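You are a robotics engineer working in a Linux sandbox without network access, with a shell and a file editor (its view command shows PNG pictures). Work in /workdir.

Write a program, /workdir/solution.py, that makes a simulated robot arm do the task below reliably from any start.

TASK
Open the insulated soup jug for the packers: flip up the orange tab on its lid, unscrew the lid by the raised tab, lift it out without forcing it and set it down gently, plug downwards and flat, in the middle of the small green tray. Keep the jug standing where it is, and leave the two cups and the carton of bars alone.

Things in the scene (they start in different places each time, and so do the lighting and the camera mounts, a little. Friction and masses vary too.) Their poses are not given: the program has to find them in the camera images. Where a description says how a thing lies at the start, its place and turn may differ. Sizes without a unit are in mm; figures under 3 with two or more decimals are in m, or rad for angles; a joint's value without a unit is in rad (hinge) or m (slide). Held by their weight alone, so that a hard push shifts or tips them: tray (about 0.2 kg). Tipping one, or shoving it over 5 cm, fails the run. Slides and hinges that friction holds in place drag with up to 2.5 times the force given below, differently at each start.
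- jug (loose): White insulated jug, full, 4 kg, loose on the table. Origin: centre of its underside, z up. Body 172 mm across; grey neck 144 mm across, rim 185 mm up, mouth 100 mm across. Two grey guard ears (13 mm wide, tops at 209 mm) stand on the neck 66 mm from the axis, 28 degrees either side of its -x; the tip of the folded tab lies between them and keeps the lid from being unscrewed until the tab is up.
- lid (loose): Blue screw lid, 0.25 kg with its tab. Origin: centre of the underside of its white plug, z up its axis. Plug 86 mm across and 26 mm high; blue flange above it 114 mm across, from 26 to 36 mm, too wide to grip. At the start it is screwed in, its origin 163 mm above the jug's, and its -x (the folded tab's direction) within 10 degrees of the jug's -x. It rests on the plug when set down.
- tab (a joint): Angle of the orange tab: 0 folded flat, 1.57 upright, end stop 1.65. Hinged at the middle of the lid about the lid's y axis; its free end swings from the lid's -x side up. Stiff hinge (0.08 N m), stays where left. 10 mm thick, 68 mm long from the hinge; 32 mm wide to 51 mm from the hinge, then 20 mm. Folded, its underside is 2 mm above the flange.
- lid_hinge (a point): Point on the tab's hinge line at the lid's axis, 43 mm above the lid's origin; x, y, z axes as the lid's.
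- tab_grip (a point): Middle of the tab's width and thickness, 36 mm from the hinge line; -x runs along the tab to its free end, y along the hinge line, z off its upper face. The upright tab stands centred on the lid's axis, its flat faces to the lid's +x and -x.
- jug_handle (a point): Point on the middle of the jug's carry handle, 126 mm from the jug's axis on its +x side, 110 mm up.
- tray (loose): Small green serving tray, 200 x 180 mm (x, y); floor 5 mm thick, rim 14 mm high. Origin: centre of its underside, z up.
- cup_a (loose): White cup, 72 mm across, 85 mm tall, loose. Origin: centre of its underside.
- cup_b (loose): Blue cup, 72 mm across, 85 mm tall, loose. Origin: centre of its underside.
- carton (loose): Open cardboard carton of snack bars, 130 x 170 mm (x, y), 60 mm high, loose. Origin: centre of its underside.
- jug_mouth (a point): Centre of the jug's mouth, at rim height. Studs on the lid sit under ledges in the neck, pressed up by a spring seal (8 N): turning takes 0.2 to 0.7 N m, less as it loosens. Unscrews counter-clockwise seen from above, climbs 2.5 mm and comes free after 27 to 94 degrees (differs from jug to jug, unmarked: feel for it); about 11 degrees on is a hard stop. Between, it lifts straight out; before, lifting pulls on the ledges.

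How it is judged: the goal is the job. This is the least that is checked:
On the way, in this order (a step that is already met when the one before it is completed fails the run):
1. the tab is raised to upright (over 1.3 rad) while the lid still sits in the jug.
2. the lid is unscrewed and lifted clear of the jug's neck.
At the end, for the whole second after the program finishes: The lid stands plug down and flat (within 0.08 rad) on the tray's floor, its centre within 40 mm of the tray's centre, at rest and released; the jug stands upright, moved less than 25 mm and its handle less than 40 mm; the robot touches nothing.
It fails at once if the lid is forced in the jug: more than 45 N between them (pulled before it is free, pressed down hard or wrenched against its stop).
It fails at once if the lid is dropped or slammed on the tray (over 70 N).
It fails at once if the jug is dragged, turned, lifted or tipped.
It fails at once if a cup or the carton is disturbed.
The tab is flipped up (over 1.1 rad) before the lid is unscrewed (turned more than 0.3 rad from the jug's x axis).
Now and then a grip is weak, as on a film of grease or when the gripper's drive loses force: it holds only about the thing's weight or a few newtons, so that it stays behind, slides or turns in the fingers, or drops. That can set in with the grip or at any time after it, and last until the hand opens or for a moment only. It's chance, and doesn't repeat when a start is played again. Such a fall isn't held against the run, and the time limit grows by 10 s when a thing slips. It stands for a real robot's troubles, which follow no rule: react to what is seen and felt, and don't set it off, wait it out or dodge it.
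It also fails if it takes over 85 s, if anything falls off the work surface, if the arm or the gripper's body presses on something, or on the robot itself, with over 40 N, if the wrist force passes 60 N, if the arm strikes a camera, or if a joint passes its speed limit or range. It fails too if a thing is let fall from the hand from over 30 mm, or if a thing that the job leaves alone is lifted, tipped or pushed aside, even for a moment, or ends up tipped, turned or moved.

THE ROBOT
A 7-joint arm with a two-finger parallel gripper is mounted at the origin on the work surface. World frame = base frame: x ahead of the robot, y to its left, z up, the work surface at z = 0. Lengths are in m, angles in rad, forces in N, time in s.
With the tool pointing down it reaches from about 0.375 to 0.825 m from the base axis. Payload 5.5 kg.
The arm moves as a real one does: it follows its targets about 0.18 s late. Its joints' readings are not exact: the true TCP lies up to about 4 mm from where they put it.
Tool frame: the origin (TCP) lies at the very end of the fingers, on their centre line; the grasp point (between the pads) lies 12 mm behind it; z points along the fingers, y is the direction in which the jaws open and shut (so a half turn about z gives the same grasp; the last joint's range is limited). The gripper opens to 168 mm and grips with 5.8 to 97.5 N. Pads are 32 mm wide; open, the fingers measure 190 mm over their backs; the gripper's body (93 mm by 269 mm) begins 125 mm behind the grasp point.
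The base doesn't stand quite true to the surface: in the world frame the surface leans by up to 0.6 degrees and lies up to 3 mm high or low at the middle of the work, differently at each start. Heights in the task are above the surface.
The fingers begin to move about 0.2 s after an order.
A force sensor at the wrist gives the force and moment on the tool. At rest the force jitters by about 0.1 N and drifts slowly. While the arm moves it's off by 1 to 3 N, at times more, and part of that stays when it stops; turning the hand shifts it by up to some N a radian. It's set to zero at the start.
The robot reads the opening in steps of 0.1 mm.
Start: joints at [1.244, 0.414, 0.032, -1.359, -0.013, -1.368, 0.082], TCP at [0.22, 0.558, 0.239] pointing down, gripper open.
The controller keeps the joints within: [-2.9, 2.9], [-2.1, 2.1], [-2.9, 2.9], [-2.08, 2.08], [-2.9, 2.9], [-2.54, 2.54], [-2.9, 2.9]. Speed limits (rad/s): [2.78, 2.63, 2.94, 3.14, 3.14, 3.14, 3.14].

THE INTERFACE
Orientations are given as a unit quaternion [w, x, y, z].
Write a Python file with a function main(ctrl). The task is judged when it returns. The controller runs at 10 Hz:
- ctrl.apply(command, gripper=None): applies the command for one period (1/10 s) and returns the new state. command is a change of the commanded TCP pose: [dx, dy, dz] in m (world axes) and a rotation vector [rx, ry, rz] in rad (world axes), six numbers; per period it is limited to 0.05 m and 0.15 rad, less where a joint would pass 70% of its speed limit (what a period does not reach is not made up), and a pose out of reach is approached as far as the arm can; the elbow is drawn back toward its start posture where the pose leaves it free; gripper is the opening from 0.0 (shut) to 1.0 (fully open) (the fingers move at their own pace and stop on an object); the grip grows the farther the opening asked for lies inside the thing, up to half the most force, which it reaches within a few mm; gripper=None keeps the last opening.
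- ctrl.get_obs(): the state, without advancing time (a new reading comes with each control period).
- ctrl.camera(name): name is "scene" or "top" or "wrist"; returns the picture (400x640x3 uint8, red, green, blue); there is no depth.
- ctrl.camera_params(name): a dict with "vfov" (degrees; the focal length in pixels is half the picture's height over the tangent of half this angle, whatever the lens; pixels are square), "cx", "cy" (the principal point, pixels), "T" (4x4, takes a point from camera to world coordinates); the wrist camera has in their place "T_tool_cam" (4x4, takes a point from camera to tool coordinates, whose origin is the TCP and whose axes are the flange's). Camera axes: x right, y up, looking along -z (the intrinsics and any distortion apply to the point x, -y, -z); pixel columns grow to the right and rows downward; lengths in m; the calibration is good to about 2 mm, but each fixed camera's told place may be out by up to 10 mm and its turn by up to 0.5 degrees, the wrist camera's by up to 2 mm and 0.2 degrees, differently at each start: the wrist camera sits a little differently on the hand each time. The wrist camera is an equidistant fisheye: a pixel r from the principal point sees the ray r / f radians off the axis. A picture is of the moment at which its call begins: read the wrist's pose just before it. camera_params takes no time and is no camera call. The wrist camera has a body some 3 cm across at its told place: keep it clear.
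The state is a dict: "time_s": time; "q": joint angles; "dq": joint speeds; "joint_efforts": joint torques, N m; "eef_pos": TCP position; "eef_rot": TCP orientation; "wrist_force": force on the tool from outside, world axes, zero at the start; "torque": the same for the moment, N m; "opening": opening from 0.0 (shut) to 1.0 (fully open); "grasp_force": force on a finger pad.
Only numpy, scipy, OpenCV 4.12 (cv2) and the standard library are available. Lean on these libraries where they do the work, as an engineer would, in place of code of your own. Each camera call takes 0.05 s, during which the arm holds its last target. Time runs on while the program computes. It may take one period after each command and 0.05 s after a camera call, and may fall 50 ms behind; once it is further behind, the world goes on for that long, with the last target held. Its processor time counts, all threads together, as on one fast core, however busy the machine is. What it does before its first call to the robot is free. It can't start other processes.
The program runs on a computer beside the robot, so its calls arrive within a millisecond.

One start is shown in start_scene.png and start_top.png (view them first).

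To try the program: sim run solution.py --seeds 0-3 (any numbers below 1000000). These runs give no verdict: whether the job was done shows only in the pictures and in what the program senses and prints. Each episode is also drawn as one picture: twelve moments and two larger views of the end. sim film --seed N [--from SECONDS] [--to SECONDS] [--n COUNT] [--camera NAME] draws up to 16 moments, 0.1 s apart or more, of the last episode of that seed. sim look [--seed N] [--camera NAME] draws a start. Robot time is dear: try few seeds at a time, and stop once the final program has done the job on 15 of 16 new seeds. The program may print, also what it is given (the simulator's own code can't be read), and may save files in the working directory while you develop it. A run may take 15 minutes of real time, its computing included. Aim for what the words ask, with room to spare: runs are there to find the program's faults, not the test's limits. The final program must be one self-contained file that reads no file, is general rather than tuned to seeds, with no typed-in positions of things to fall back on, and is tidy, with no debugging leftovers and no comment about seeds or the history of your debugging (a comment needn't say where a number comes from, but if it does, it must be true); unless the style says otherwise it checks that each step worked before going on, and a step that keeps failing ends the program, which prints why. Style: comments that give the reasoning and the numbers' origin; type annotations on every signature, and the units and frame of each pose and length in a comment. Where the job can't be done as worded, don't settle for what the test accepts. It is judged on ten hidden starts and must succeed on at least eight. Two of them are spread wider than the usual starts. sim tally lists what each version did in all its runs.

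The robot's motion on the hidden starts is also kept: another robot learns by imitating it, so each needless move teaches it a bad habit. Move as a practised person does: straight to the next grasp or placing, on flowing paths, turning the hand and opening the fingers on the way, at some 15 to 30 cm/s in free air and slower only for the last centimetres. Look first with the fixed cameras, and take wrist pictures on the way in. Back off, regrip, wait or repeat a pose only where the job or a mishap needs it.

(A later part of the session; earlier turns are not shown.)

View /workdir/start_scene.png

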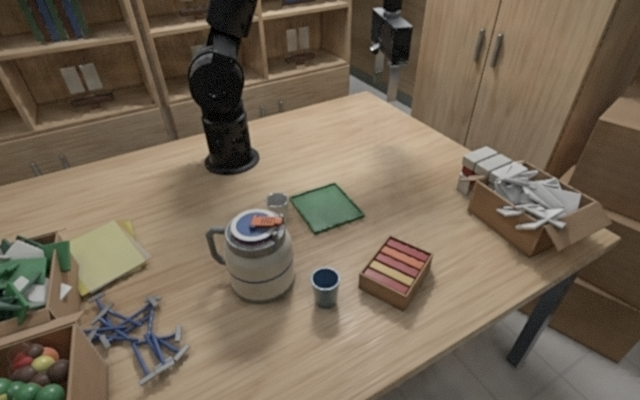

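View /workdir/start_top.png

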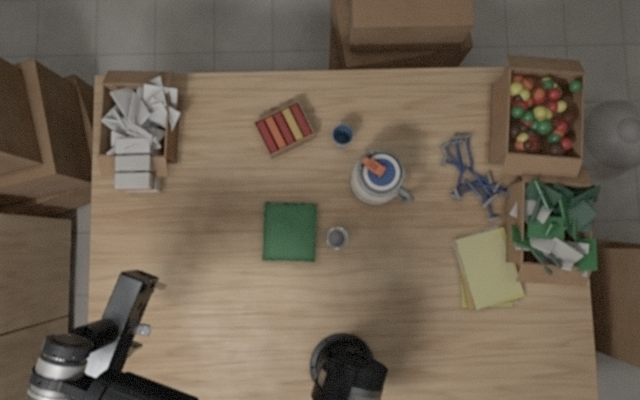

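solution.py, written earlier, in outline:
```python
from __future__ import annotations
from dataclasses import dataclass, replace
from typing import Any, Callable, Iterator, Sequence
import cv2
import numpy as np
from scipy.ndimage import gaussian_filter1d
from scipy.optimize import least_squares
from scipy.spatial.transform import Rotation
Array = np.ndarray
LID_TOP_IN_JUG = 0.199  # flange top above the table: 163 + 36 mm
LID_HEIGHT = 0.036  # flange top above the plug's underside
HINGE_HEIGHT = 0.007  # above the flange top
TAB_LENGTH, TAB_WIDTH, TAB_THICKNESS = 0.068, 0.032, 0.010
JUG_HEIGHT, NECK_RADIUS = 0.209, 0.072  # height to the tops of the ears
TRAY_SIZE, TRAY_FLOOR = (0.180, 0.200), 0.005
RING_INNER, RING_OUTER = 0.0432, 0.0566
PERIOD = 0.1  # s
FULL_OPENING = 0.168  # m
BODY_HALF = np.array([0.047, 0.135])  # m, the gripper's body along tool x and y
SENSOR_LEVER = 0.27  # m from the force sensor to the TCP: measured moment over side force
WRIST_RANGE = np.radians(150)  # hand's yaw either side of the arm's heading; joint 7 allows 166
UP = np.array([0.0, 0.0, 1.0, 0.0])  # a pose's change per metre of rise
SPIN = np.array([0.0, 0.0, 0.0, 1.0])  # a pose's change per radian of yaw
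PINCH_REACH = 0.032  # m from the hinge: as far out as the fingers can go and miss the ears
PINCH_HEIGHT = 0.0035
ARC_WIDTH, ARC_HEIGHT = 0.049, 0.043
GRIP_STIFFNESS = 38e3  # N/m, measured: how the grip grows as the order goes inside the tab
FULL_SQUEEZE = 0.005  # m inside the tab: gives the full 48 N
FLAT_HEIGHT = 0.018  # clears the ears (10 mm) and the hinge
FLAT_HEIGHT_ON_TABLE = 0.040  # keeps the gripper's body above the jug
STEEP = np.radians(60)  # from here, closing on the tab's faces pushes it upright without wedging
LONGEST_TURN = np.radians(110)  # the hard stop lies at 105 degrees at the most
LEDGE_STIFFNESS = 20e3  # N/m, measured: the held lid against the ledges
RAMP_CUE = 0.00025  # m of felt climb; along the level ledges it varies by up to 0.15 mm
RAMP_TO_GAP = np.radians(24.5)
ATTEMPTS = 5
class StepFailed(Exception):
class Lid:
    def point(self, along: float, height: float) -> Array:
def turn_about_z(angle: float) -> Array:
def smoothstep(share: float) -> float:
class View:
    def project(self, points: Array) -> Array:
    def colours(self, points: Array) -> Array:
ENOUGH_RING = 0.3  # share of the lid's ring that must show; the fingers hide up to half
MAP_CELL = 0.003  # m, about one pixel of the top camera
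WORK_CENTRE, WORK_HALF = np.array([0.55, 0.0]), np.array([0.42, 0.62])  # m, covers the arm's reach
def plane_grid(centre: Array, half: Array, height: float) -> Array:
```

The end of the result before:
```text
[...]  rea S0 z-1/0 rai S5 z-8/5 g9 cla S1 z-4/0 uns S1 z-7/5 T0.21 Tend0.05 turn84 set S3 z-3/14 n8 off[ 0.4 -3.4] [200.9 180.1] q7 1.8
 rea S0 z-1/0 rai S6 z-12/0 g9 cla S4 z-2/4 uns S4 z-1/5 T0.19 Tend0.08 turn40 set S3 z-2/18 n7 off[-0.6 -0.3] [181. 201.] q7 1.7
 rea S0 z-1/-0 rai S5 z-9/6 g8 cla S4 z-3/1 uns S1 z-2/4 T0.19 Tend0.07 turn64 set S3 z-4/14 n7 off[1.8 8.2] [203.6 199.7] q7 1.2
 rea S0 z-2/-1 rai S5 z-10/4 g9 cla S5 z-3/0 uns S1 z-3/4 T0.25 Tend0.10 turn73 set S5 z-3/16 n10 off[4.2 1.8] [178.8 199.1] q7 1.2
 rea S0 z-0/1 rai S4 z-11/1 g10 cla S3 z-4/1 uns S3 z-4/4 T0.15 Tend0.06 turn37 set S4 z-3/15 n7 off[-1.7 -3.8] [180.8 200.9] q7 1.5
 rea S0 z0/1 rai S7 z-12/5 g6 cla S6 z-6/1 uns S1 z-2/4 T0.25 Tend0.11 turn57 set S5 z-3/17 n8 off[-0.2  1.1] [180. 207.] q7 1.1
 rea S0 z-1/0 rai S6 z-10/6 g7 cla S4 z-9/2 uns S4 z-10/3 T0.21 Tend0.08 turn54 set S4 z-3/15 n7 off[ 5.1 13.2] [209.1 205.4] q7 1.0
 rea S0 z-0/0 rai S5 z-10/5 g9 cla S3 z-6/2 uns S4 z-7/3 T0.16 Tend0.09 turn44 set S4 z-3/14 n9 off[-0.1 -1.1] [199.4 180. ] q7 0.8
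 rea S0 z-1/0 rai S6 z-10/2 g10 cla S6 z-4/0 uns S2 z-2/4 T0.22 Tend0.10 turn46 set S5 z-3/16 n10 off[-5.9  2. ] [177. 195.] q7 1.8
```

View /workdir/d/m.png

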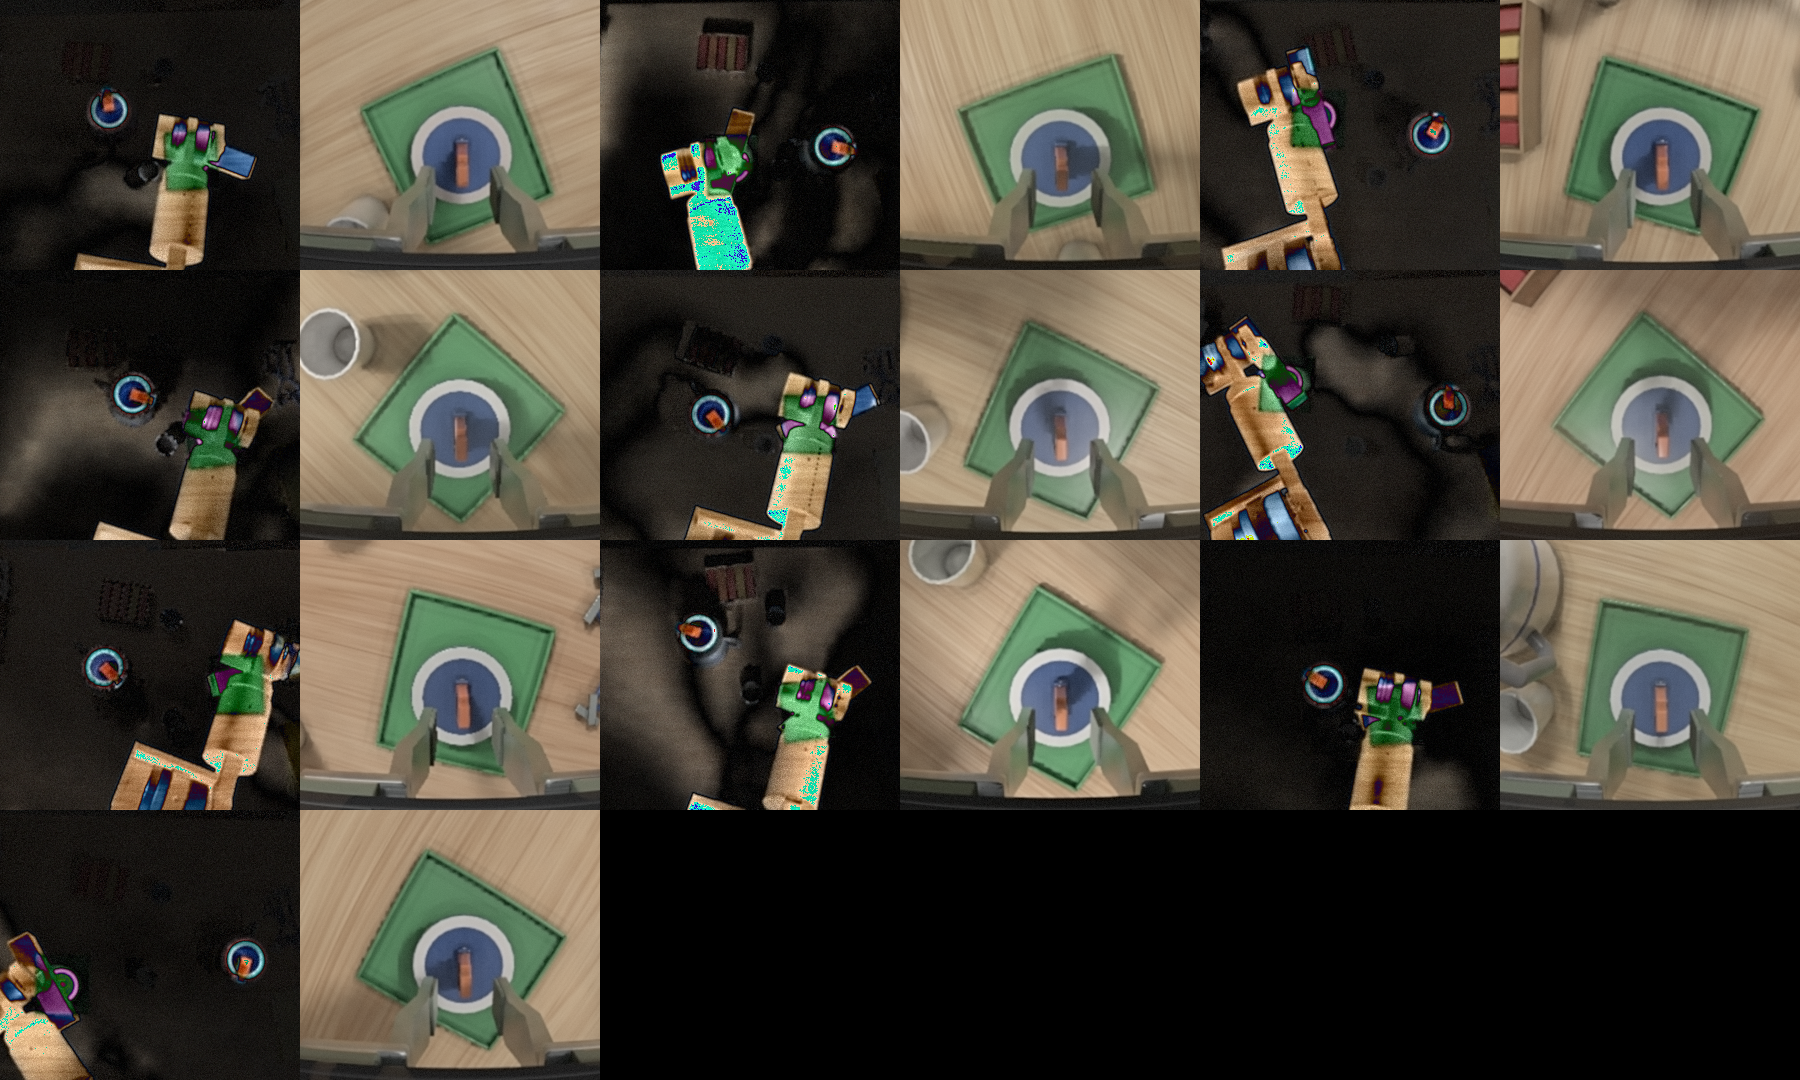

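```bash
cd /workdir; for s in $(seq 2000 2119); do sim look --seed $s --camera top; done | awk '{print $2}' > d/tl.txt; python3 - <<'E'
from solution import *
import pickle,glob
p=pickle.load(open(sorted(glob.glob('d/start*'))[0],'rb'))['top_p'];A=[]
for f in open('d/tl.txt').read().split():
    v=View(np.float32(cv2.imread(f)[...,::-1]),p['T'],p,False)
    sc,l=match_lid(v,plane_grid(WORK_CENTRE,WORK_HALF,.199),[(h,0) for h in np.radians(np.arange(0,360,20))]);tr=find_tray(v)
    if tr is None or sc<.8: print(f,sc,tr);continue
    A.append([sc,np.hypot(*l.centre[:2]),np.hypot(*tr),np.linalg.norm(tr-l.centre[:2])])
print(len(A),np.min(A,0),np.max(A,0))
E
sed -n '/^class JugOpener/,$p' solution.py
```

```text
120 [0.84515893 0.44477522 0.40744179 0.21109536] [0.92365324 0.70101783 0.70848223 0.5980014 ]
class JugOpener:
    def __init__(self, ctrl: Any) -> None:
        self.robot = Robot(ctrl)
        self.lid, self.tray = self.survey()  # tray: world x, y of its middle
        self.surveyed = self.lid.centre  # where the fixed camera put the lid
        self.jug = self.lid.centre  # the lid's centre when screwed in
        self.untouched = True  # the lid is as it was at the start
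        self.turned = 0.0  # rad of thread undone
        self.free = False  # the thread has run out
        self.thickness = TAB_THICKNESS  # m, of the tab between the pads

    def survey(self) -> tuple[Lid, Array]:
        """The lid and the tray, both from one fixed camera so that they share its error."""
        grid = plane_grid(WORK_CENTRE, WORK_HALF, LID_TOP_IN_JUG)
        for name in ("top", "scene"):
            view = self.robot.fixed_view(name)
            score, lid = match_lid(view, grid, [(h, 0.0) for h in np.radians(np.arange(0, 360, 20))])
            tray = find_tray(view)
            if score > 0.65 and tray is not None:
                return fit_tab(view, lid.centre, lid.heading + np.radians(np.arange(-20, 21, 4)), [0.0]), tray
        raise StepFailed("neither fixed camera shows both the lid and the tray")

    @property
    def table(self) -> float:
        """World z of the table at the jug."""
        return self.jug[2] - LID_TOP_IN_JUG

    @property
    def in_jug(self) -> bool:
        return bool(np.linalg.norm(self.lid.centre - self.jug) < 0.02)

    @property
    def spot(self) -> Array:
        """World point at which the lid's centre is to end up."""
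        # The wrist camera has shown the fixed camera's error at the jug; the tray shares it.
        return np.r_[self.tray + (self.jug - self.surveyed)[:2], self.table + TRAY_FLOOR + LID_HEIGHT]

    @property
    def placed(self) -> bool:
        off = self.lid.centre - self.spot
        return bool(np.hypot(*off[:2]) < 0.02 and abs(off[2]) < 0.012)

    def refine_lid(self) -> bool:
        """Update the lid's place and heading from a wrist picture; False if it does not show."""
        view = self.robot.wrist_view()
        grid = plane_grid(self.lid.centre, np.full(2, 0.1), self.lid.centre[2])
        centre, share = fit_ring(view, match_lid(view, grid, [(self.lid.heading, self.lid.tab)])[1].centre)
        if share < ENOUGH_RING:
            return False
        self.lid = fit_tab(view, centre, self.lid.heading + np.radians(np.arange(-12, 12.1, 0.75)),
                           [self.lid.tab])
        if self.untouched:
            self.jug = centre
        return True

    def search(self, view: View) -> Array | None:
        """The lid's centre if the view shows it plug down, in the jug or about table height."""
        shapes = [(h, tab) for h in np.radians(np.arange(0, 360, 45)) for tab in (0.0, 1.3)]
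        for grid in (plane_grid(self.jug, np.full(2, 0.12), self.jug[2]),
                     plane_grid(WORK_CENTRE, WORK_HALF, self.spot[2])):
            centre, share = fit_ring(view, match_lid(view, grid, shapes)[1].centre)
            if share > ENOUGH_RING:
                return centre
        return None

    def find_lid(self) -> None:
        """After a mishap: let go, rise clear, and see where the lid is and how its tab stands."""
        robot = self.robot
        robot.hold(3, max(robot.opening, 0.05))
        clear = robot.target.copy()
        clear[2] = max(clear[2] + 0.005, self.jug[2] + 0.085)  # above the upright tab
        # Step back, for a view clear of the fingers, and aside, to see how steep the tab is.
        steps = (clear + np.r_[turn_about_z(clear[3]) @ [-0.075, y, 0.0], 0.0] for y in (-0.08, 0.08))
        aside = min(steps, key=lambda pose: abs(np.hypot(*pose[:2]) - WORK_CENTRE[0]))
        robot.move(plan_path([robot.target, clear, aside], slow_down=0.5, blend=0.015))
        robot.hold(2)
        view = robot.wrist_view()
        centre = self.search(view)
        for name in ("top", "scene"):
            if centre is None and (far := self.search(robot.fixed_view(name))) is not None:
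                yaw = robot.nearest_yaw(far, clear[3], 0.0)
                robot.move(plan_path([robot.target, np.r_[far[:2], clear[2], yaw]]))
                view = robot.wrist_view()
                centre = self.search(view)
        if centre is None:
            raise StepFailed("no camera shows the lid lying plug down")
        self.lid = replace(self.lid, centre=centre)
        if self.in_jug and self.turned == 0:  # a known heading makes the tab's angle much surer
            self.lid = fit_tab(view, centre, [self.lid.heading], np.radians(np.arange(0, 95, 3)))
            return
        rough = fit_tab(view, centre, np.radians(np.arange(0, 360, 10)), np.radians(np.arange(0, 91, 15)))
        self.lid = fit_tab(view, centre, rough.heading + np.radians(np.arange(-10, 11, 2)),
                           np.clip(rough.tab + np.radians(np.arange(-12, 13, 3)), 0, 1.65))

    def edge_grip(self) -> Array:
        """Pose with the pads either side of the tab's edges; deeper if it is partly raised."""
        tab = self.lid.tab
        point = self.lid.point(PINCH_REACH - (ARC_WIDTH - 0.008) * (1 - np.cos(tab)),
                               PINCH_HEIGHT + max(0.0, ARC_HEIGHT * np.sin(tab) - 0.008))
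        # With this much room, the flat grip a quarter turn back has room for the longest turn.
        return np.r_[point, self.robot.nearest_yaw(point, self.lid.heading, LONGEST_TURN - np.pi / 2)]

    def flat_grip(self) -> Array:
        """Pose on the lid's axis with the pads facing the upright tab's flat faces."""
        point = self.lid.point(0.0, FLAT_HEIGHT if self.in_jug else FLAT_HEIGHT_ON_TABLE)
        room = LONGEST_TURN - self.turned if self.in_jug and not self.free else 0.0
        return np.r_[point, self.robot.nearest_yaw(point, self.lid.heading + np.pi / 2, room)]

    def flat_opening(self) -> float:
        """Opening (m) that clears the leaning tab's tip by 15 mm."""
        return 2 * (TAB_LENGTH * abs(np.cos(self.lid.tab)) + TAB_THICKNESS / 2 + 0.015)

    def reach(self, grip: Callable[[], Array], opening: float) -> None:
        """Come down on a grip in one sweep, steered by two wrist pictures on the way."""
        robot = self.robot
        goal = grip()
        # The arm's reach falls off with height (measured: 0.775 m at z = 0.33 m).
        height = self.jug[2] + 0.125 - min(0.045, 1.2 * max(0.0, np.hypot(*goal[:2]) - 0.74))
        over = np.r_[goal[:2], height, goal[3]]
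        looks, seen = [0.075, 0.035], False  # m above the goal
        for pose in robot.follow(plan_path([robot.target, over, goal], slow_down=0.16), opening + 0.02):
            if looks and np.linalg.norm(pose[:3] - goal[:3]) < looks[0]:
                looks.pop(0)
                robot.tare()
                seen = self.refine_lid() or seen
                if not seen and not looks:
                    raise StepFailed("the wrist camera does not show the lid where it should be")
                robot.shift = grip() - goal
                robot.shift[3] = (robot.shift[3] + np.pi / 2) % np.pi - np.pi / 2
                robot.gap = opening
            if len(looks) < 2 and robot.lift > 15:
                raise StepFailed("the fingers came down on something")

    def raise_tab(self) -> None:
        """Pinch the tab's edges lightly and lead it round the hinge; it pivots in the pads."""
        robot = self.robot
        pinch = 10.0  # N: enough to lead the stiffest hinge, light enough to let the tab pivot
        order = TAB_WIDTH - pinch / GRIP_STIFFNESS
        robot.hold(2, order)
        robot.tare()
        for waited in range(10):
            if robot.opening < TAB_WIDTH + 0.0003 and robot.obs["grasp_force"] > 5:
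                break
            order -= 0.0001 * (waited > 3)
            robot.hold(1, order)
        else:
            raise StepFailed("the pinch on the tab is too weak")
        self.untouched = False
        first, last, periods = self.lid.tab, np.radians(82), 14
        across = np.r_[turn_about_z(self.lid.heading)[:, 1], 0.0]
        start, give, reached = robot.target, 0.0, first
        for period in range(1, periods + 1):
            angle = first + (last - first) * smoothstep(period / periods)
            arc = self.lid.point(ARC_WIDTH * (np.cos(angle) - np.cos(first)),
                                 ARC_HEIGHT * (np.sin(angle) - np.sin(first))) - self.lid.centre
            give += 4e-5 * (robot.side_force @ across)  # m per N: yield along the hinge
            # The pinch softens as the patch in the pads shrinks, so close further with the angle.
            order += np.clip(0.4 * (robot.obs["grasp_force"] - pinch) / GRIP_STIFFNESS, -6e-5, 6e-5)
            robot.step(start + np.r_[arc, 0.0] + give * across, order - 0.0002 * (angle - first))
            # About 15 N at the lid's height would tip the jug.
            if np.linalg.norm(robot.side_force) > 13 or robot.lift < -25:
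                raise StepFailed("the tab resists being raised")
            # A held tab trails the pads' outer corner (15 mm off the TCP) by 8 degrees at most.
            corner = (robot.position - self.lid.point(-0.015, HINGE_HEIGHT)) @ turn_about_z(self.lid.heading)
            if robot.obs["grasp_force"] > 1.5:
                reached = np.arctan2(corner[2], corner[0]) - np.radians(8)
            elif reached < STEEP:
                raise StepFailed("the tab slid out of the pinch")
        self.lid = replace(self.lid, tab=reached)

    def turn_to_flats(self) -> None:
        """Open and swivel a quarter turn round the raised tab, sinking to the flat grip."""
        robot = self.robot
        robot.hold(2, self.flat_opening())
        robot.move(plan_path([robot.target, self.flat_grip()], speed=0.28, speed_up=0.6, slow_down=0.6))

    def clamp(self, thickness: float) -> None:
        """Close with full force on the tab, `thickness` m between the pads."""
        robot = self.robot
        robot.hold(2, thickness - FULL_SQUEEZE)
        robot.tare()  # the arm has caught up, and the fingers only now begin to move
        for _ in range(10):
            robot.hold(1)
            if robot.obs["grasp_force"] > 25 and abs(robot.opening - thickness) < 0.0015:
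                self.thickness = thickness
                return
        raise StepFailed(f"no firm grip on the tab: {robot.obs['grasp_force']:.0f} N "
                         f"at {robot.opening * 1000:.1f} mm")

    def unscrew(self) -> None:
        """Turn until the lid stands in the free gap, without pulling on it.

        The jug turns on the table at about 0.6 N m, less if the lid is pulled, so neither the
        hard stop nor a pull makes a good signal. But the ledges are level until a ramp at their
        end, and the seal presses the lid against them: the hand feels where that ramp begins.
        """
        robot = self.robot

        def ledge_height() -> float:
            return robot.position[2] + robot.lift / LEDGE_STIFFNESS

        # A resumed turn may be past the ramp's start, so it goes slowly enough to meet the stop.
        pace = np.radians(1.3 if self.turned > 0 else 3.0)  # per period
        level, on_ramp = ledge_height(), False
        zero = robot.target[3] - self.turned  # the hand's yaw with the lid screwed in
        end = zero + LONGEST_TURN
        felt = np.array([(0.0, robot.target[3])])  # the ledges' climb (m), and the yaw
        frictions: list[float] = []  # m: drag per newton on the ledges
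        height = level  # m, commanded
        for _ in range(150):
            if robot.opening > TAB_THICKNESS + 0.003 or robot.obs["grasp_force"] < 15:
                raise StepFailed("the grip gave way in the turn")
            yaw = robot.yaw_near(robot.target[3])
            self.turned = max(0.0, yaw - zero)
            felt = np.array([felt[-1], (ledge_height() - level, yaw)])  # the last two readings
            if not on_ramp and felt[-1, 0] > RAMP_CUE:
                on_ramp, end = True, np.interp(RAMP_CUE, *felt.T) + RAMP_TO_GAP
            # Measured: the drag goes with the pull plus about 10 N.
            load = 10.0 + max(0.0, -robot.lift)
            usual = np.median(frictions) if len(frictions) > 4 else 0.05
            if robot.drag > max(usual, 0.015) * load + 0.15:
                robot.step(np.r_[robot.target[:3], yaw - np.radians(2)])  # the hard stop
                robot.step(robot.target - np.radians(3) * SPIN)
                robot.hold(2)
                on_ramp, end = True, robot.target[3]
            if robot.target[3] >= end - 1e-6:
                break
            turn = pace
            if not on_ramp or robot.lift < 0:
                # Rest lightly against the ledges. The joints stick and then jump, so the order
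                # is kept near the ledges' level: 1 mm above it would end in a pull of 20 N.
                height = np.clip(height + 2.5e-5 * (robot.lift + 1.5), level - 0.0025, level + 0.0004)
            if robot.lift < -9.0:  # the extra friction could turn the jug
                turn = 0.0
            elif robot.lift > 2.0 and not on_ramp:  # pressed off the ledges, the ramp is felt late
                turn = np.radians(1.0)
            if turn > 0:
                frictions.append(robot.drag / load)
            pose = robot.target + 2.5e-5 * robot.side_force  # m per N: settle on the lid's axis
            robot.step(np.r_[pose[:2], height, min(pose[3] + turn, end)])
        if not on_ramp:
            raise StepFailed("the lid did not come free")
        self.free = True

    def squeeze(self, force: float) -> float:
        """The opening (m) to order for a grip of `force` N on the held tab."""
        return self.thickness - force / GRIP_STIFFNESS

    def lid_in_hand(self, expected: Array) -> Array:
        """The held lid's centre relative to the TCP (m, world axes); it may have slid down."""
        view, tcp = self.robot.wrist_view(), self.robot.position
        for slid in (0.0, 0.015, 0.03, 0.045):
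            centre, share = fit_ring(view, tcp + expected - [0, 0, slid])
            if share > ENOUGH_RING:
                return centre - tcp
        raise StepFailed("the lid is not in the hand")

    def placing_yaw(self, spot: Array) -> float:
        """The yaw nearest the present one at which the gripper's body misses the jug's neck."""
        yaws = np.arctan2(spot[1], spot[0]) + np.linspace(-WRIST_RANGE, WRIST_RANGE, 151)
        jug = Rotation.from_euler("z", -yaws).apply(np.r_[self.jug[:2] - spot, 0.0])[:, :2]
        gap = np.linalg.norm(np.maximum(abs(jug) - BODY_HALF, 0), axis=1) - NECK_RADIUS
        return yaws[np.argmin(abs(yaws - self.robot.target[3]) + 100 * np.maximum(0.03 - gap, 0))]

    def carry(self) -> None:
        """Lift the lid straight out, sweep it over to the tray and slow to just above its floor."""
        robot = self.robot
        start = robot.target
        hang = self.lid.centre - robot.position  # m, world axes: the lid's centre from the TCP
        if self.in_jug:
            hang = np.array([0.0, 0.0, -FLAT_HEIGHT])
        yaw = self.placing_yaw(self.spot[:2])
        hang_there = turn_about_z(yaw - start[3]) @ hang
        # Stop 8 mm short: the table leans by up to 4 mm between jug and tray.
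        goal = np.r_[self.spot - hang_there, yaw] + 0.008 * UP
        top = self.table + JUG_HEIGHT + 0.03 + LID_HEIGHT - hang[2]
        path = plan_path([start, np.r_[start[:2], top, start[3]], np.r_[goal[:2], top, yaw], goal],
                         speed_up=0.15, end_speed=0.015)
        lifted = looked = False
        # Until the lid is seen to follow, a 9 N grip slides before it could force lid or jug.
        robot.hold(1, self.squeeze(9))
        for pose in robot.follow(path):
            if robot.opening < self.thickness - 0.003 or robot.obs["grasp_force"] < 0.2:
                raise StepFailed("the lid slid out of the fingers")
            if not lifted and robot.lift < -8.5:
                self.free = False
                robot.step(start)
                raise StepFailed("the lid is still caught")
            if not lifted and robot.position[2] > start[2] + 0.012:
                lifted = True
                slid = hang[2] - self.lid_in_hand(hang)[2]
                if slid > 0.006:
                    robot.move(plan_path([robot.target, start + slid * UP]))
                    raise StepFailed("the lid stays behind")
                robot.gap = self.thickness - FULL_SQUEEZE
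            if not looked and np.linalg.norm(pose[:3] - goal[:3]) < 0.09:
                looked = True
                robot.shift = np.r_[hang_there - self.lid_in_hand(hang_there), 0.0]

    def set_down(self) -> None:
        """Sink until the tray takes the weight, let go, rise clear and check where the lid is."""
        robot = self.robot
        hanging = [robot.lift]
        for _ in range(30):
            # Held with only 7 N, the tab slides in the pads before the lid can press hard.
            robot.step(robot.target - 0.0015 * UP, self.squeeze(7))
            if robot.lift > np.median(hanging) + 3.5:
                break
            hanging.append(robot.lift)
        else:
            raise StepFailed("the lid did not meet the tray")
        robot.step(np.r_[robot.target[:2], robot.position[2], robot.target[3]], self.thickness + 0.035)
        robot.hold(2)
        robot.move(plan_path([robot.target, robot.target + 0.085 * UP], slow_down=0.5))
        view = robot.wrist_view()
        grid = plane_grid(self.spot, np.full(2, 0.1), self.spot[2])
        centre, share = fit_ring(view, match_lid(view, grid, [(0.0, np.pi / 2)])[1].centre)
        self.lid = replace(self.lid, centre=centre)
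        if share < ENOUGH_RING or not self.placed:
            raise StepFailed("the lid does not stand in the middle of the tray")

    def attempt(self) -> None:
        """The rest of the job, from the state in which the lid was last seen."""
        if self.lid.tab >= STEEP:
            self.reach(self.flat_grip, self.flat_opening())
            self.robot.hold(5)  # the arm overshoots by 2 mm; gripping now would press on the lid
            self.clamp(TAB_THICKNESS)
        else:
            self.reach(self.edge_grip, TAB_WIDTH + 0.010)
            if self.in_jug:
                self.raise_tab()
                self.turn_to_flats()
                self.clamp(TAB_THICKNESS)
            else:
                self.clamp(TAB_WIDTH)  # a loose lid would tip before its stiff tab swung up
        if self.in_jug and not self.free:
            self.unscrew()
        self.carry()
        self.set_down()

    def run(self) -> None:
        for attempt in range(1, ATTEMPTS + 1):
            try:
                self.attempt()
                return
            except StepFailed as reason:
                print(f"attempt {attempt}, {self.robot.obs['time_s']:.1f} s: {reason}")
            self.find_lid()
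            if self.placed:
                return
        raise StepFailed(f"{ATTEMPTS} attempts failed")


def main(ctrl: Any) -> None:
    try:
        JugOpener(ctrl).run()
        print("done: the lid stands on the tray")
    except StepFailed as reason:
        print(f"stopped: {reason}")
```

```bash
cd /workdir; python3 - <<'E'
s=open('solution.py').read()
def R(a,b):
    global s
    assert s.count(a)==1,a
    s=s.replace(a,b)
def B(a,z,b):
    global s
    i=s.index(a);j=s.index(z,i);s=s[:i]+b+s[j:]
B("        for slid in (0.0, 0.015, 0.03, 0.045):","    def placing_yaw",'''        centre, share = max((fit_ring(view, tcp + expected - [0, 0, slid]) for slid in (0.0, 0.02, 0.04)),
                            key=lambda fit: fit[1])
        # An unclear picture is no reason to let go: the fingers feel whether the tab is there.
        return centre - tcp if share > ENOUGH_RING else expected

''')
R("        frictions: list[float] = []  # m: drag per newton on the ledges\n","")
R("        self.thickness = TAB_THICKNESS  #","        self.frictions: list[float] = []  # m: the thread's drag per newton, as felt so far\n        self.thickness = TAB_THICKNESS  #")
R('''            # Measured: the drag goes with the pull plus about 10 N.
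            load = 10.0 + max(0.0, -robot.lift)
            usual = np.median(frictions) if len(frictions) > 4 else 0.05
            if robot.drag > max(usual, 0.015) * load + 0.15:
                robot.step(np.r_[robot.target[:3], yaw - np.radians(2)])  # the hard stop
''','''            # Measured: the drag goes with the pull plus about 10 N. Much more is the hard stop,
            # from which the middle of the gap lies 5 degrees back.
            load = 10.0 + max(0.0, -robot.lift)
            usual = np.median(self.frictions) if len(self.frictions) > 4 else 0.05
            if robot.drag > max(usual, 0.015) * load + 0.15:
                robot.step(np.r_[robot.target[:3], yaw - np.radians(2)])
''')
R("                frictions.append","                self.frictions.append")
R('''        self.lid = replace(self.lid, centre=centre)
        if self.in_jug and''','''        self.lid = replace(self.lid, centre=centre)
        if self.untouched:
            self.jug = centre
        if self.in_jug and''')
R("by 8 degrees at most.","by up to some 8 degrees.")
R('''        self.surveyed = self.lid.centre  # where the fixed camera put the lid
        self.jug = self.lid.centre  # the lid's centre when screwed in
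''','''        self.surveyed = self.lid.centre  # m, world: where the fixed camera put the lid
        self.jug = self.lid.centre  # m, world: the lid's centre when screwed in
''')
R("# tray: world x, y of its middle","# tray: m, world x and y of its middle")
R('''                return fit_tab(view, lid.centre, lid.heading + np.radians(np.arange(-20, 21, 4)), [0.0]), tray
''','''                headings = lid.heading + np.radians(np.arange(-20, 21, 4))
                return fit_tab(view, lid.centre, headings, [0.0]), tray
''')
R("            if score > 0.65 and tray is not None:","            if score > 0.65 and tray is not None:  # the top camera scores the lid over 0.8")
R('''    def placed(self) -> bool:
''','''    def placed(self) -> bool:
        """The lid was last seen on the tray's floor, within 20 mm of its middle."""
''')
R('''    def in_jug(self) -> bool:
''','''    def in_jug(self) -> bool:
        """The lid was last seen within 20 mm of its seat."""
''')
R('''        """Come down on a grip in one sweep, steered by two wrist pictures on the way."""''','''        """Come down on the pose `grip` gives, in one sweep steered by two wrist pictures.

        The fingers come in 20 mm wider than `opening` (m), to allow for the first guess's error.
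        """''')
R('''                robot.shift[3] = (robot.shift[3] + np.pi / 2) % np.pi - np.pi / 2
''','''                robot.shift[3] = (robot.shift[3] + np.pi / 2) % np.pi - np.pi / 2  # no half turns
''')
R('''        top = self.table + JUG_HEIGHT + 0.03 + LID_HEIGHT - hang[2]
''','''        top = self.table + JUG_HEIGHT + 0.03 + LID_HEIGHT - hang[2]  # the plug 30 mm over the ears
''')
R("            if not lifted and robot.lift < -8.5:\n","            if not lifted and robot.lift < -8.5:  # the lid itself weighs 2.5 N\n")
R('''        robot.hold(2, self.flat_opening())
''','''        robot.hold(2, self.flat_opening())  # the fingers answer 0.2 s late
''')
R('''        """The yaw nearest the present one at which the gripper's body misses the jug's neck."""''','''        """The nearest yaw at which, over `spot` (world x, y), the body misses the jug by 30 mm."""''')
R('''        robot.step(np.r_[robot.target[:2], robot.position[2], robot.target[3]], self.thickness + 0.035)
        robot.hold(2)
        robot.move(plan_path([robot.target, robot.target + 0.085 * UP], slow_down=0.5))
''','''        robot.step(np.r_[robot.target[:2], robot.position[2], robot.target[3]], self.thickness + 0.035)
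        robot.hold(2)
        robot.move(plan_path([robot.target, robot.target + 0.085 * UP], slow_down=0.5))  # above the tab
''')
open('solution.py','w').write(s)
E
python3 -m pyflakes solution.py 2>/dev/null; awk 'length>112' solution.py; sim run solution.py --seeds 500-515 | tee d/final.txt | grep -v "drawn\|printed"
```

```text
seed 500: ran (19.32 s, 0.17 s of it while the program computed)
  peaks (forces smoothed over 0.04 s; joint_speed as a share of its limit): {'wrist_N': 16.76, 'joint_speed': 0.42}
    done: the lid stands on the tray
seed 501: ran (17.92 s, 0.17 s of it while the program computed)
  peaks (forces smoothed over 0.04 s; joint_speed as a share of its limit): {'wrist_N': 16.97, 'joint_speed': 0.42}
    done: the lid stands on the tray
seed 502: ran (18.71 s, 0.16 s of it while the program computed)
  peaks (forces smoothed over 0.04 s; joint_speed as a share of its limit): {'wrist_N': 15.23, 'joint_speed': 0.41}
    done: the lid stands on the tray
seed 503: ran (18.62 s, 0.17 s of it while the program computed)
  peaks (forces smoothed over 0.04 s; joint_speed as a share of its limit): {'wrist_N': 16.72, 'joint_speed': 0.41}
    done: the lid stands on the tray
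seed 504: ran (19.22 s, 0.17 s of it while the program computed)
  peaks (forces smoothed over 0.04 s; joint_speed as a share of its limit): {'wrist_N': 15.72, 'joint_speed': 0.43}
    done: the lid stands on the tray
seed 505: ran (21.12 s, 0.17 s of it while the program computed)
  peaks (forces smoothed over 0.04 s; joint_speed as a share of its limit): {'wrist_N': 15.62, 'joint_speed': 0.42}
    done: the lid stands on the tray
seed 506: ran (17.2 s, 0.15 s of it while the program computed)
  peaks (forces smoothed over 0.04 s; joint_speed as a share of its limit): {'wrist_N': 14.72, 'joint_speed': 0.42}
    done: the lid stands on the tray
seed 507: ran (18.12 s, 0.17 s of it while the program computed)
  peaks (forces smoothed over 0.04 s; joint_speed as a share of its limit): {'wrist_N': 16.71, 'joint_speed': 0.42}
    done: the lid stands on the tray
seed 508: ran (19.01 s, 0.16 s of it while the program computed)
  peaks (forces smoothed over 0.04 s; joint_speed as a share of its limit): {'wrist_N': 14.5, 'joint_speed': 0.42}
    done: the lid stands on the tray
seed 509: ran (18.81 s, 0.16 s of it while the program computed)
  peaks (forces smoothed over 0.04 s; joint_speed as a share of its limit): {'wrist_N': 15.57, 'joint_speed': 0.42}
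    done: the lid stands on the tray
seed 510: ran (17.91 s, 0.16 s of it while the program computed)
  peaks (forces smoothed over 0.04 s; joint_speed as a share of its limit): {'wrist_N': 16.55, 'joint_speed': 0.42}
    done: the lid stands on the tray
seed 511: ran (17.4 s, 0.15 s of it while the program computed)
  peaks (forces smoothed over 0.04 s; joint_speed as a share of its limit): {'wrist_N': 16.27, 'joint_speed': 0.42}
    done: the lid stands on the tray
seed 512: ran (18.21 s, 0.16 s of it while the program computed)
  peaks (forces smoothed over 0.04 s; joint_speed as a share of its limit): {'wrist_N': 15.45, 'joint_speed': 0.42}
    done: the lid stands on the tray
seed 513: ran (18.22 s, 0.17 s of it while the program computed)
  peaks (forces smoothed over 0.04 s; joint_speed as a share of its limit): {'wrist_N': 16.16, 'joint_speed': 0.44}
    done: the lid stands on the tray
seed 514: ran (18.01 s, 0.16 s of it while the program computed)
  peaks (forces smoothed over 0.04 s; joint_speed as a share of its limit): {'wrist_N': 14.41, 'joint_speed': 0.42}
    done: the lid stands on the tray
seed 515: ran (20.32 s, 0.17 s of it while the program computed)
  peaks (forces smoothed over 0.04 s; joint_speed as a share of its limit): {'wrist_N': 15.48, 'joint_speed': 0.42}
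    done: the lid stands on the tray
16 run
```

```bash
cd /workdir; python3 - <<'E'
import cv2,numpy as np,subprocess,re
T=[]
for s,f in re.findall(r'seed (\d+) drawn, picture: (\S+)',open('d/final.txt').read()):
    st=cv2.imread(subprocess.check_output(['sim','look','--seed',s,'--camera','top'],text=True).split()[-1])
    F=cv2.imread(f);h=F.shape[0]-675;top=F[675:,600:];w=F[675:,:600]
    k=h/400;st=cv2.resize(st,None,fx=k,fy=k);x=(st.shape[1]-600)//2;st=st[:,x:x+600]
    t=np.hstack([st[70:340,160:460],top[70:340,160:460],cv2.resize(w[130:310,210:390],(270,270))]);cv2.putText(t,s,(5,20),0,.7,(255,255,255),2);T.append(t)
for n in (0,1): cv2.imwrite(f'd/f{n}.png',np.vstack([np.hstack(T[8*n+i:8*n+i+2]) for i in range(0,8,2)]))
E
sim tally | tail -8
```

View /workdir/d/f0.png

View /workdir/d/f1.png

```text
version 15, fa.py: 1 runs, on seeds 1; peak wrist force 31 N, highest fall 0 mm, largest shift of a thing to be left alone 2 mm
version 16, fb.py: 1 runs, on seeds 3; peak wrist force 26 N, highest fall 0 mm, largest shift of a thing to be left alone 1 mm
version 17, fa.py: 1 runs, on seeds 1; peak wrist force 20 N, highest fall 0 mm, largest shift of a thing to be left alone 2 mm
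version 18, fb.py: 1 runs, on seeds 3; peak wrist force 21 N, highest fall 0 mm, largest shift of a thing to be left alone 0 mm
version 19, fa.py: 1 runs, on seeds 1; peak wrist force 17 N, highest fall 0 mm, largest shift of a thing to be left alone 0 mm
version 20, fb.py: 1 runs, on seeds 5; peak wrist force 15 N, highest fall 0 mm, largest shift of a thing to be left alone 2 mm
version 21, dev.py: 10 runs, on seeds 100-109; peak wrist force 18 N, highest fall 0 mm, largest shift of a thing to be left alone 0 mm
version 22, solution.py as it stands: 16 runs, on seeds 500-515; peak wrist force 17 N, highest fall 0 mm, largest shift of a thing to be left alone 0 mm
```

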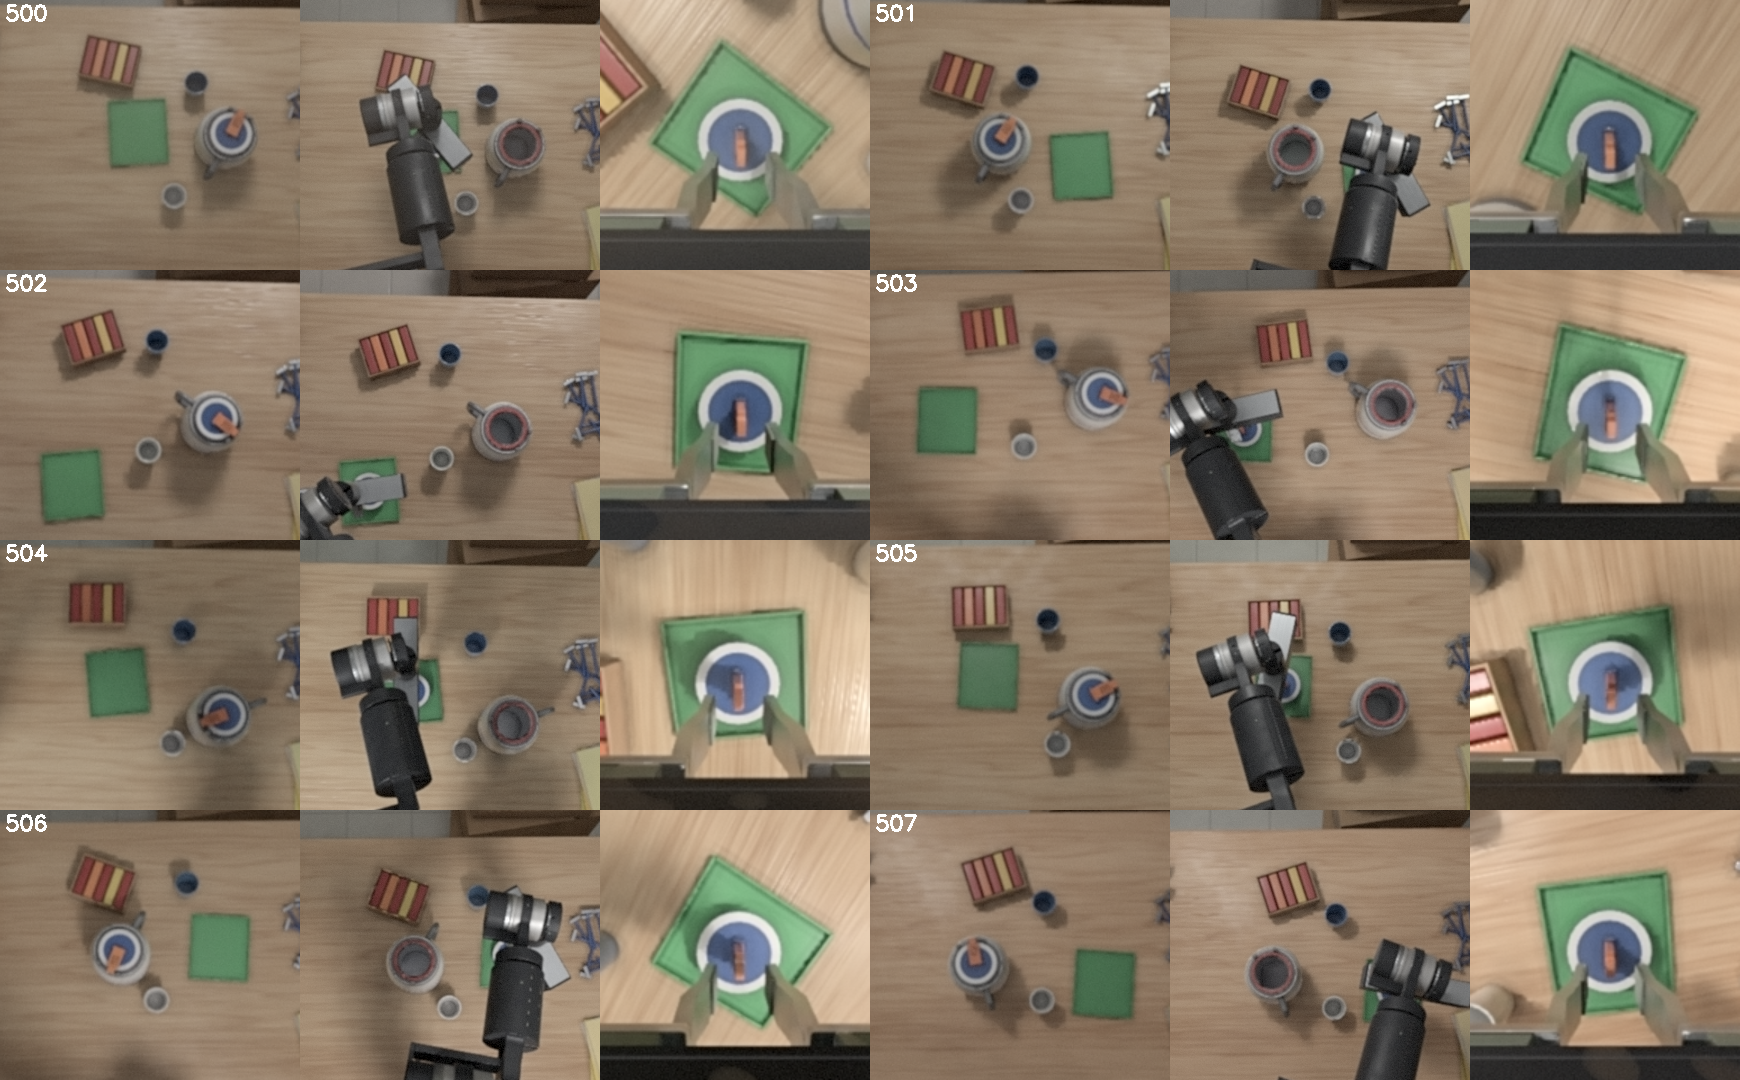

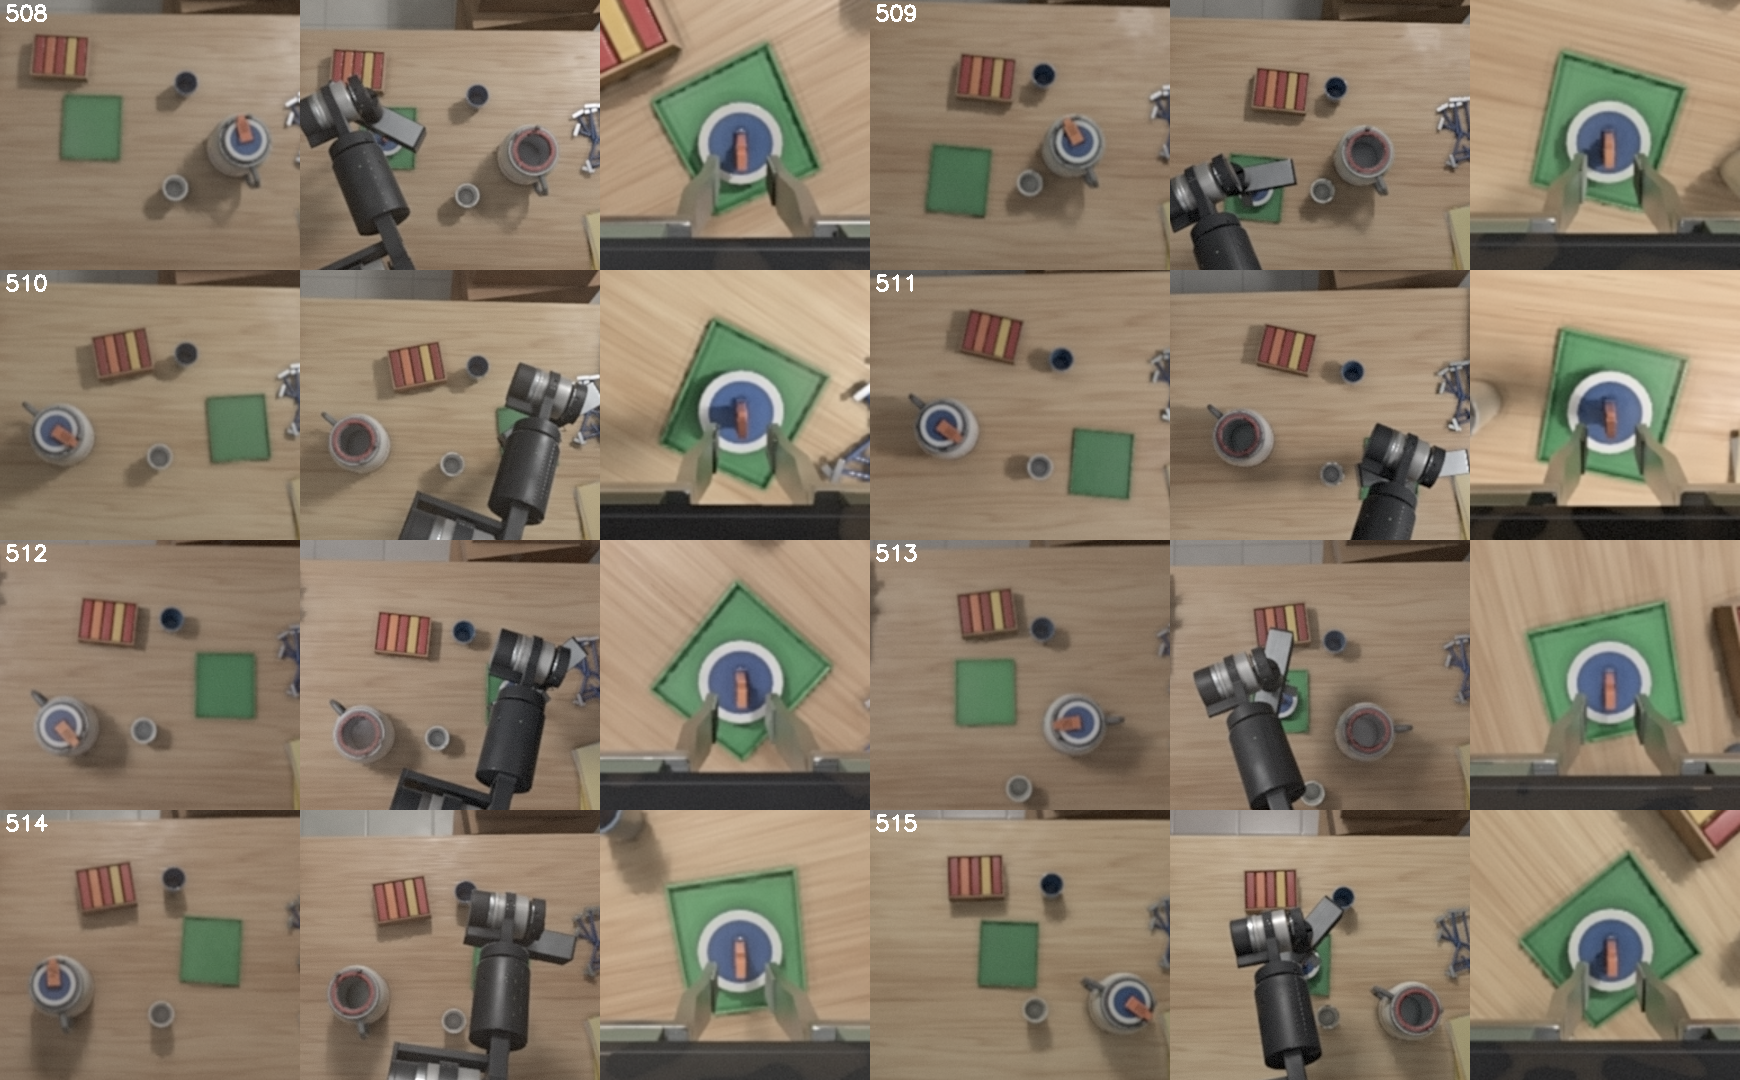

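```bash
cd /workdir; sim tally | cut -c1-200; grep -n "^import\|^from\|open(\|seed" solution.py
```

```text
versions 1-10: 19 runs
version 11, fa.py: 1 runs, on seeds 1; peak wrist force 40 N, highest fall 0 mm, largest shift of a thing to be left alone 16 mm
version 12, fb.py: 1 runs, on seeds 2; peak wrist force 14 N, highest fall 1 mm, largest shift of a thing to be left alone 0 mm
version 13, fc.py: 1 runs, on seeds 10; peak wrist force 16 N, highest fall 0 mm, largest shift of a thing to be left alone 0 mm
version 14, fd.py: 5 runs, on seeds 0,3-4,7,10; peak wrist force 12 N, highest fall 0 mm, largest shift of a thing to be left alone 2 mm
version 15, fa.py: 1 runs, on seeds 1; peak wrist force 31 N, highest fall 0 mm, largest shift of a thing to be left alone 2 mm
version 16, fb.py: 1 runs, on seeds 3; peak wrist force 26 N, highest fall 0 mm, largest shift of a thing to be left alone 1 mm
version 17, fa.py: 1 runs, on seeds 1; peak wrist force 20 N, highest fall 0 mm, largest shift of a thing to be left alone 2 mm
version 18, fb.py: 1 runs, on seeds 3; peak wrist force 21 N, highest fall 0 mm, largest shift of a thing to be left alone 0 mm
version 19, fa.py: 1 runs, on seeds 1; peak wrist force 17 N, highest fall 0 mm, largest shift of a thing to be left alone 0 mm
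version 20, fb.py: 1 runs, on seeds 5; peak wrist force 15 N, highest fall 0 mm, largest shift of a thing to be left alone 2 mm
version 21, dev.py: 10 runs, on seeds 100-109; peak wrist force 18 N, highest fall 0 mm, largest shift of a thing to be left alone 0 mm
version 22, solution.py as it stands: 16 runs, on seeds 500-515; peak wrist force 17 N, highest fall 0 mm, largest shift of a thing to be left alone 0 mm
10:from __future__ import annotations
12:from dataclasses import dataclass, replace
13:from typing import Any, Callable, Iterator, Sequence
15:import cv2
16:import numpy as np
17:from scipy.ndimage import gaussian_filter1d
18:from scipy.optimize import least_squares
19:from scipy.spatial.transform import Rotation
```

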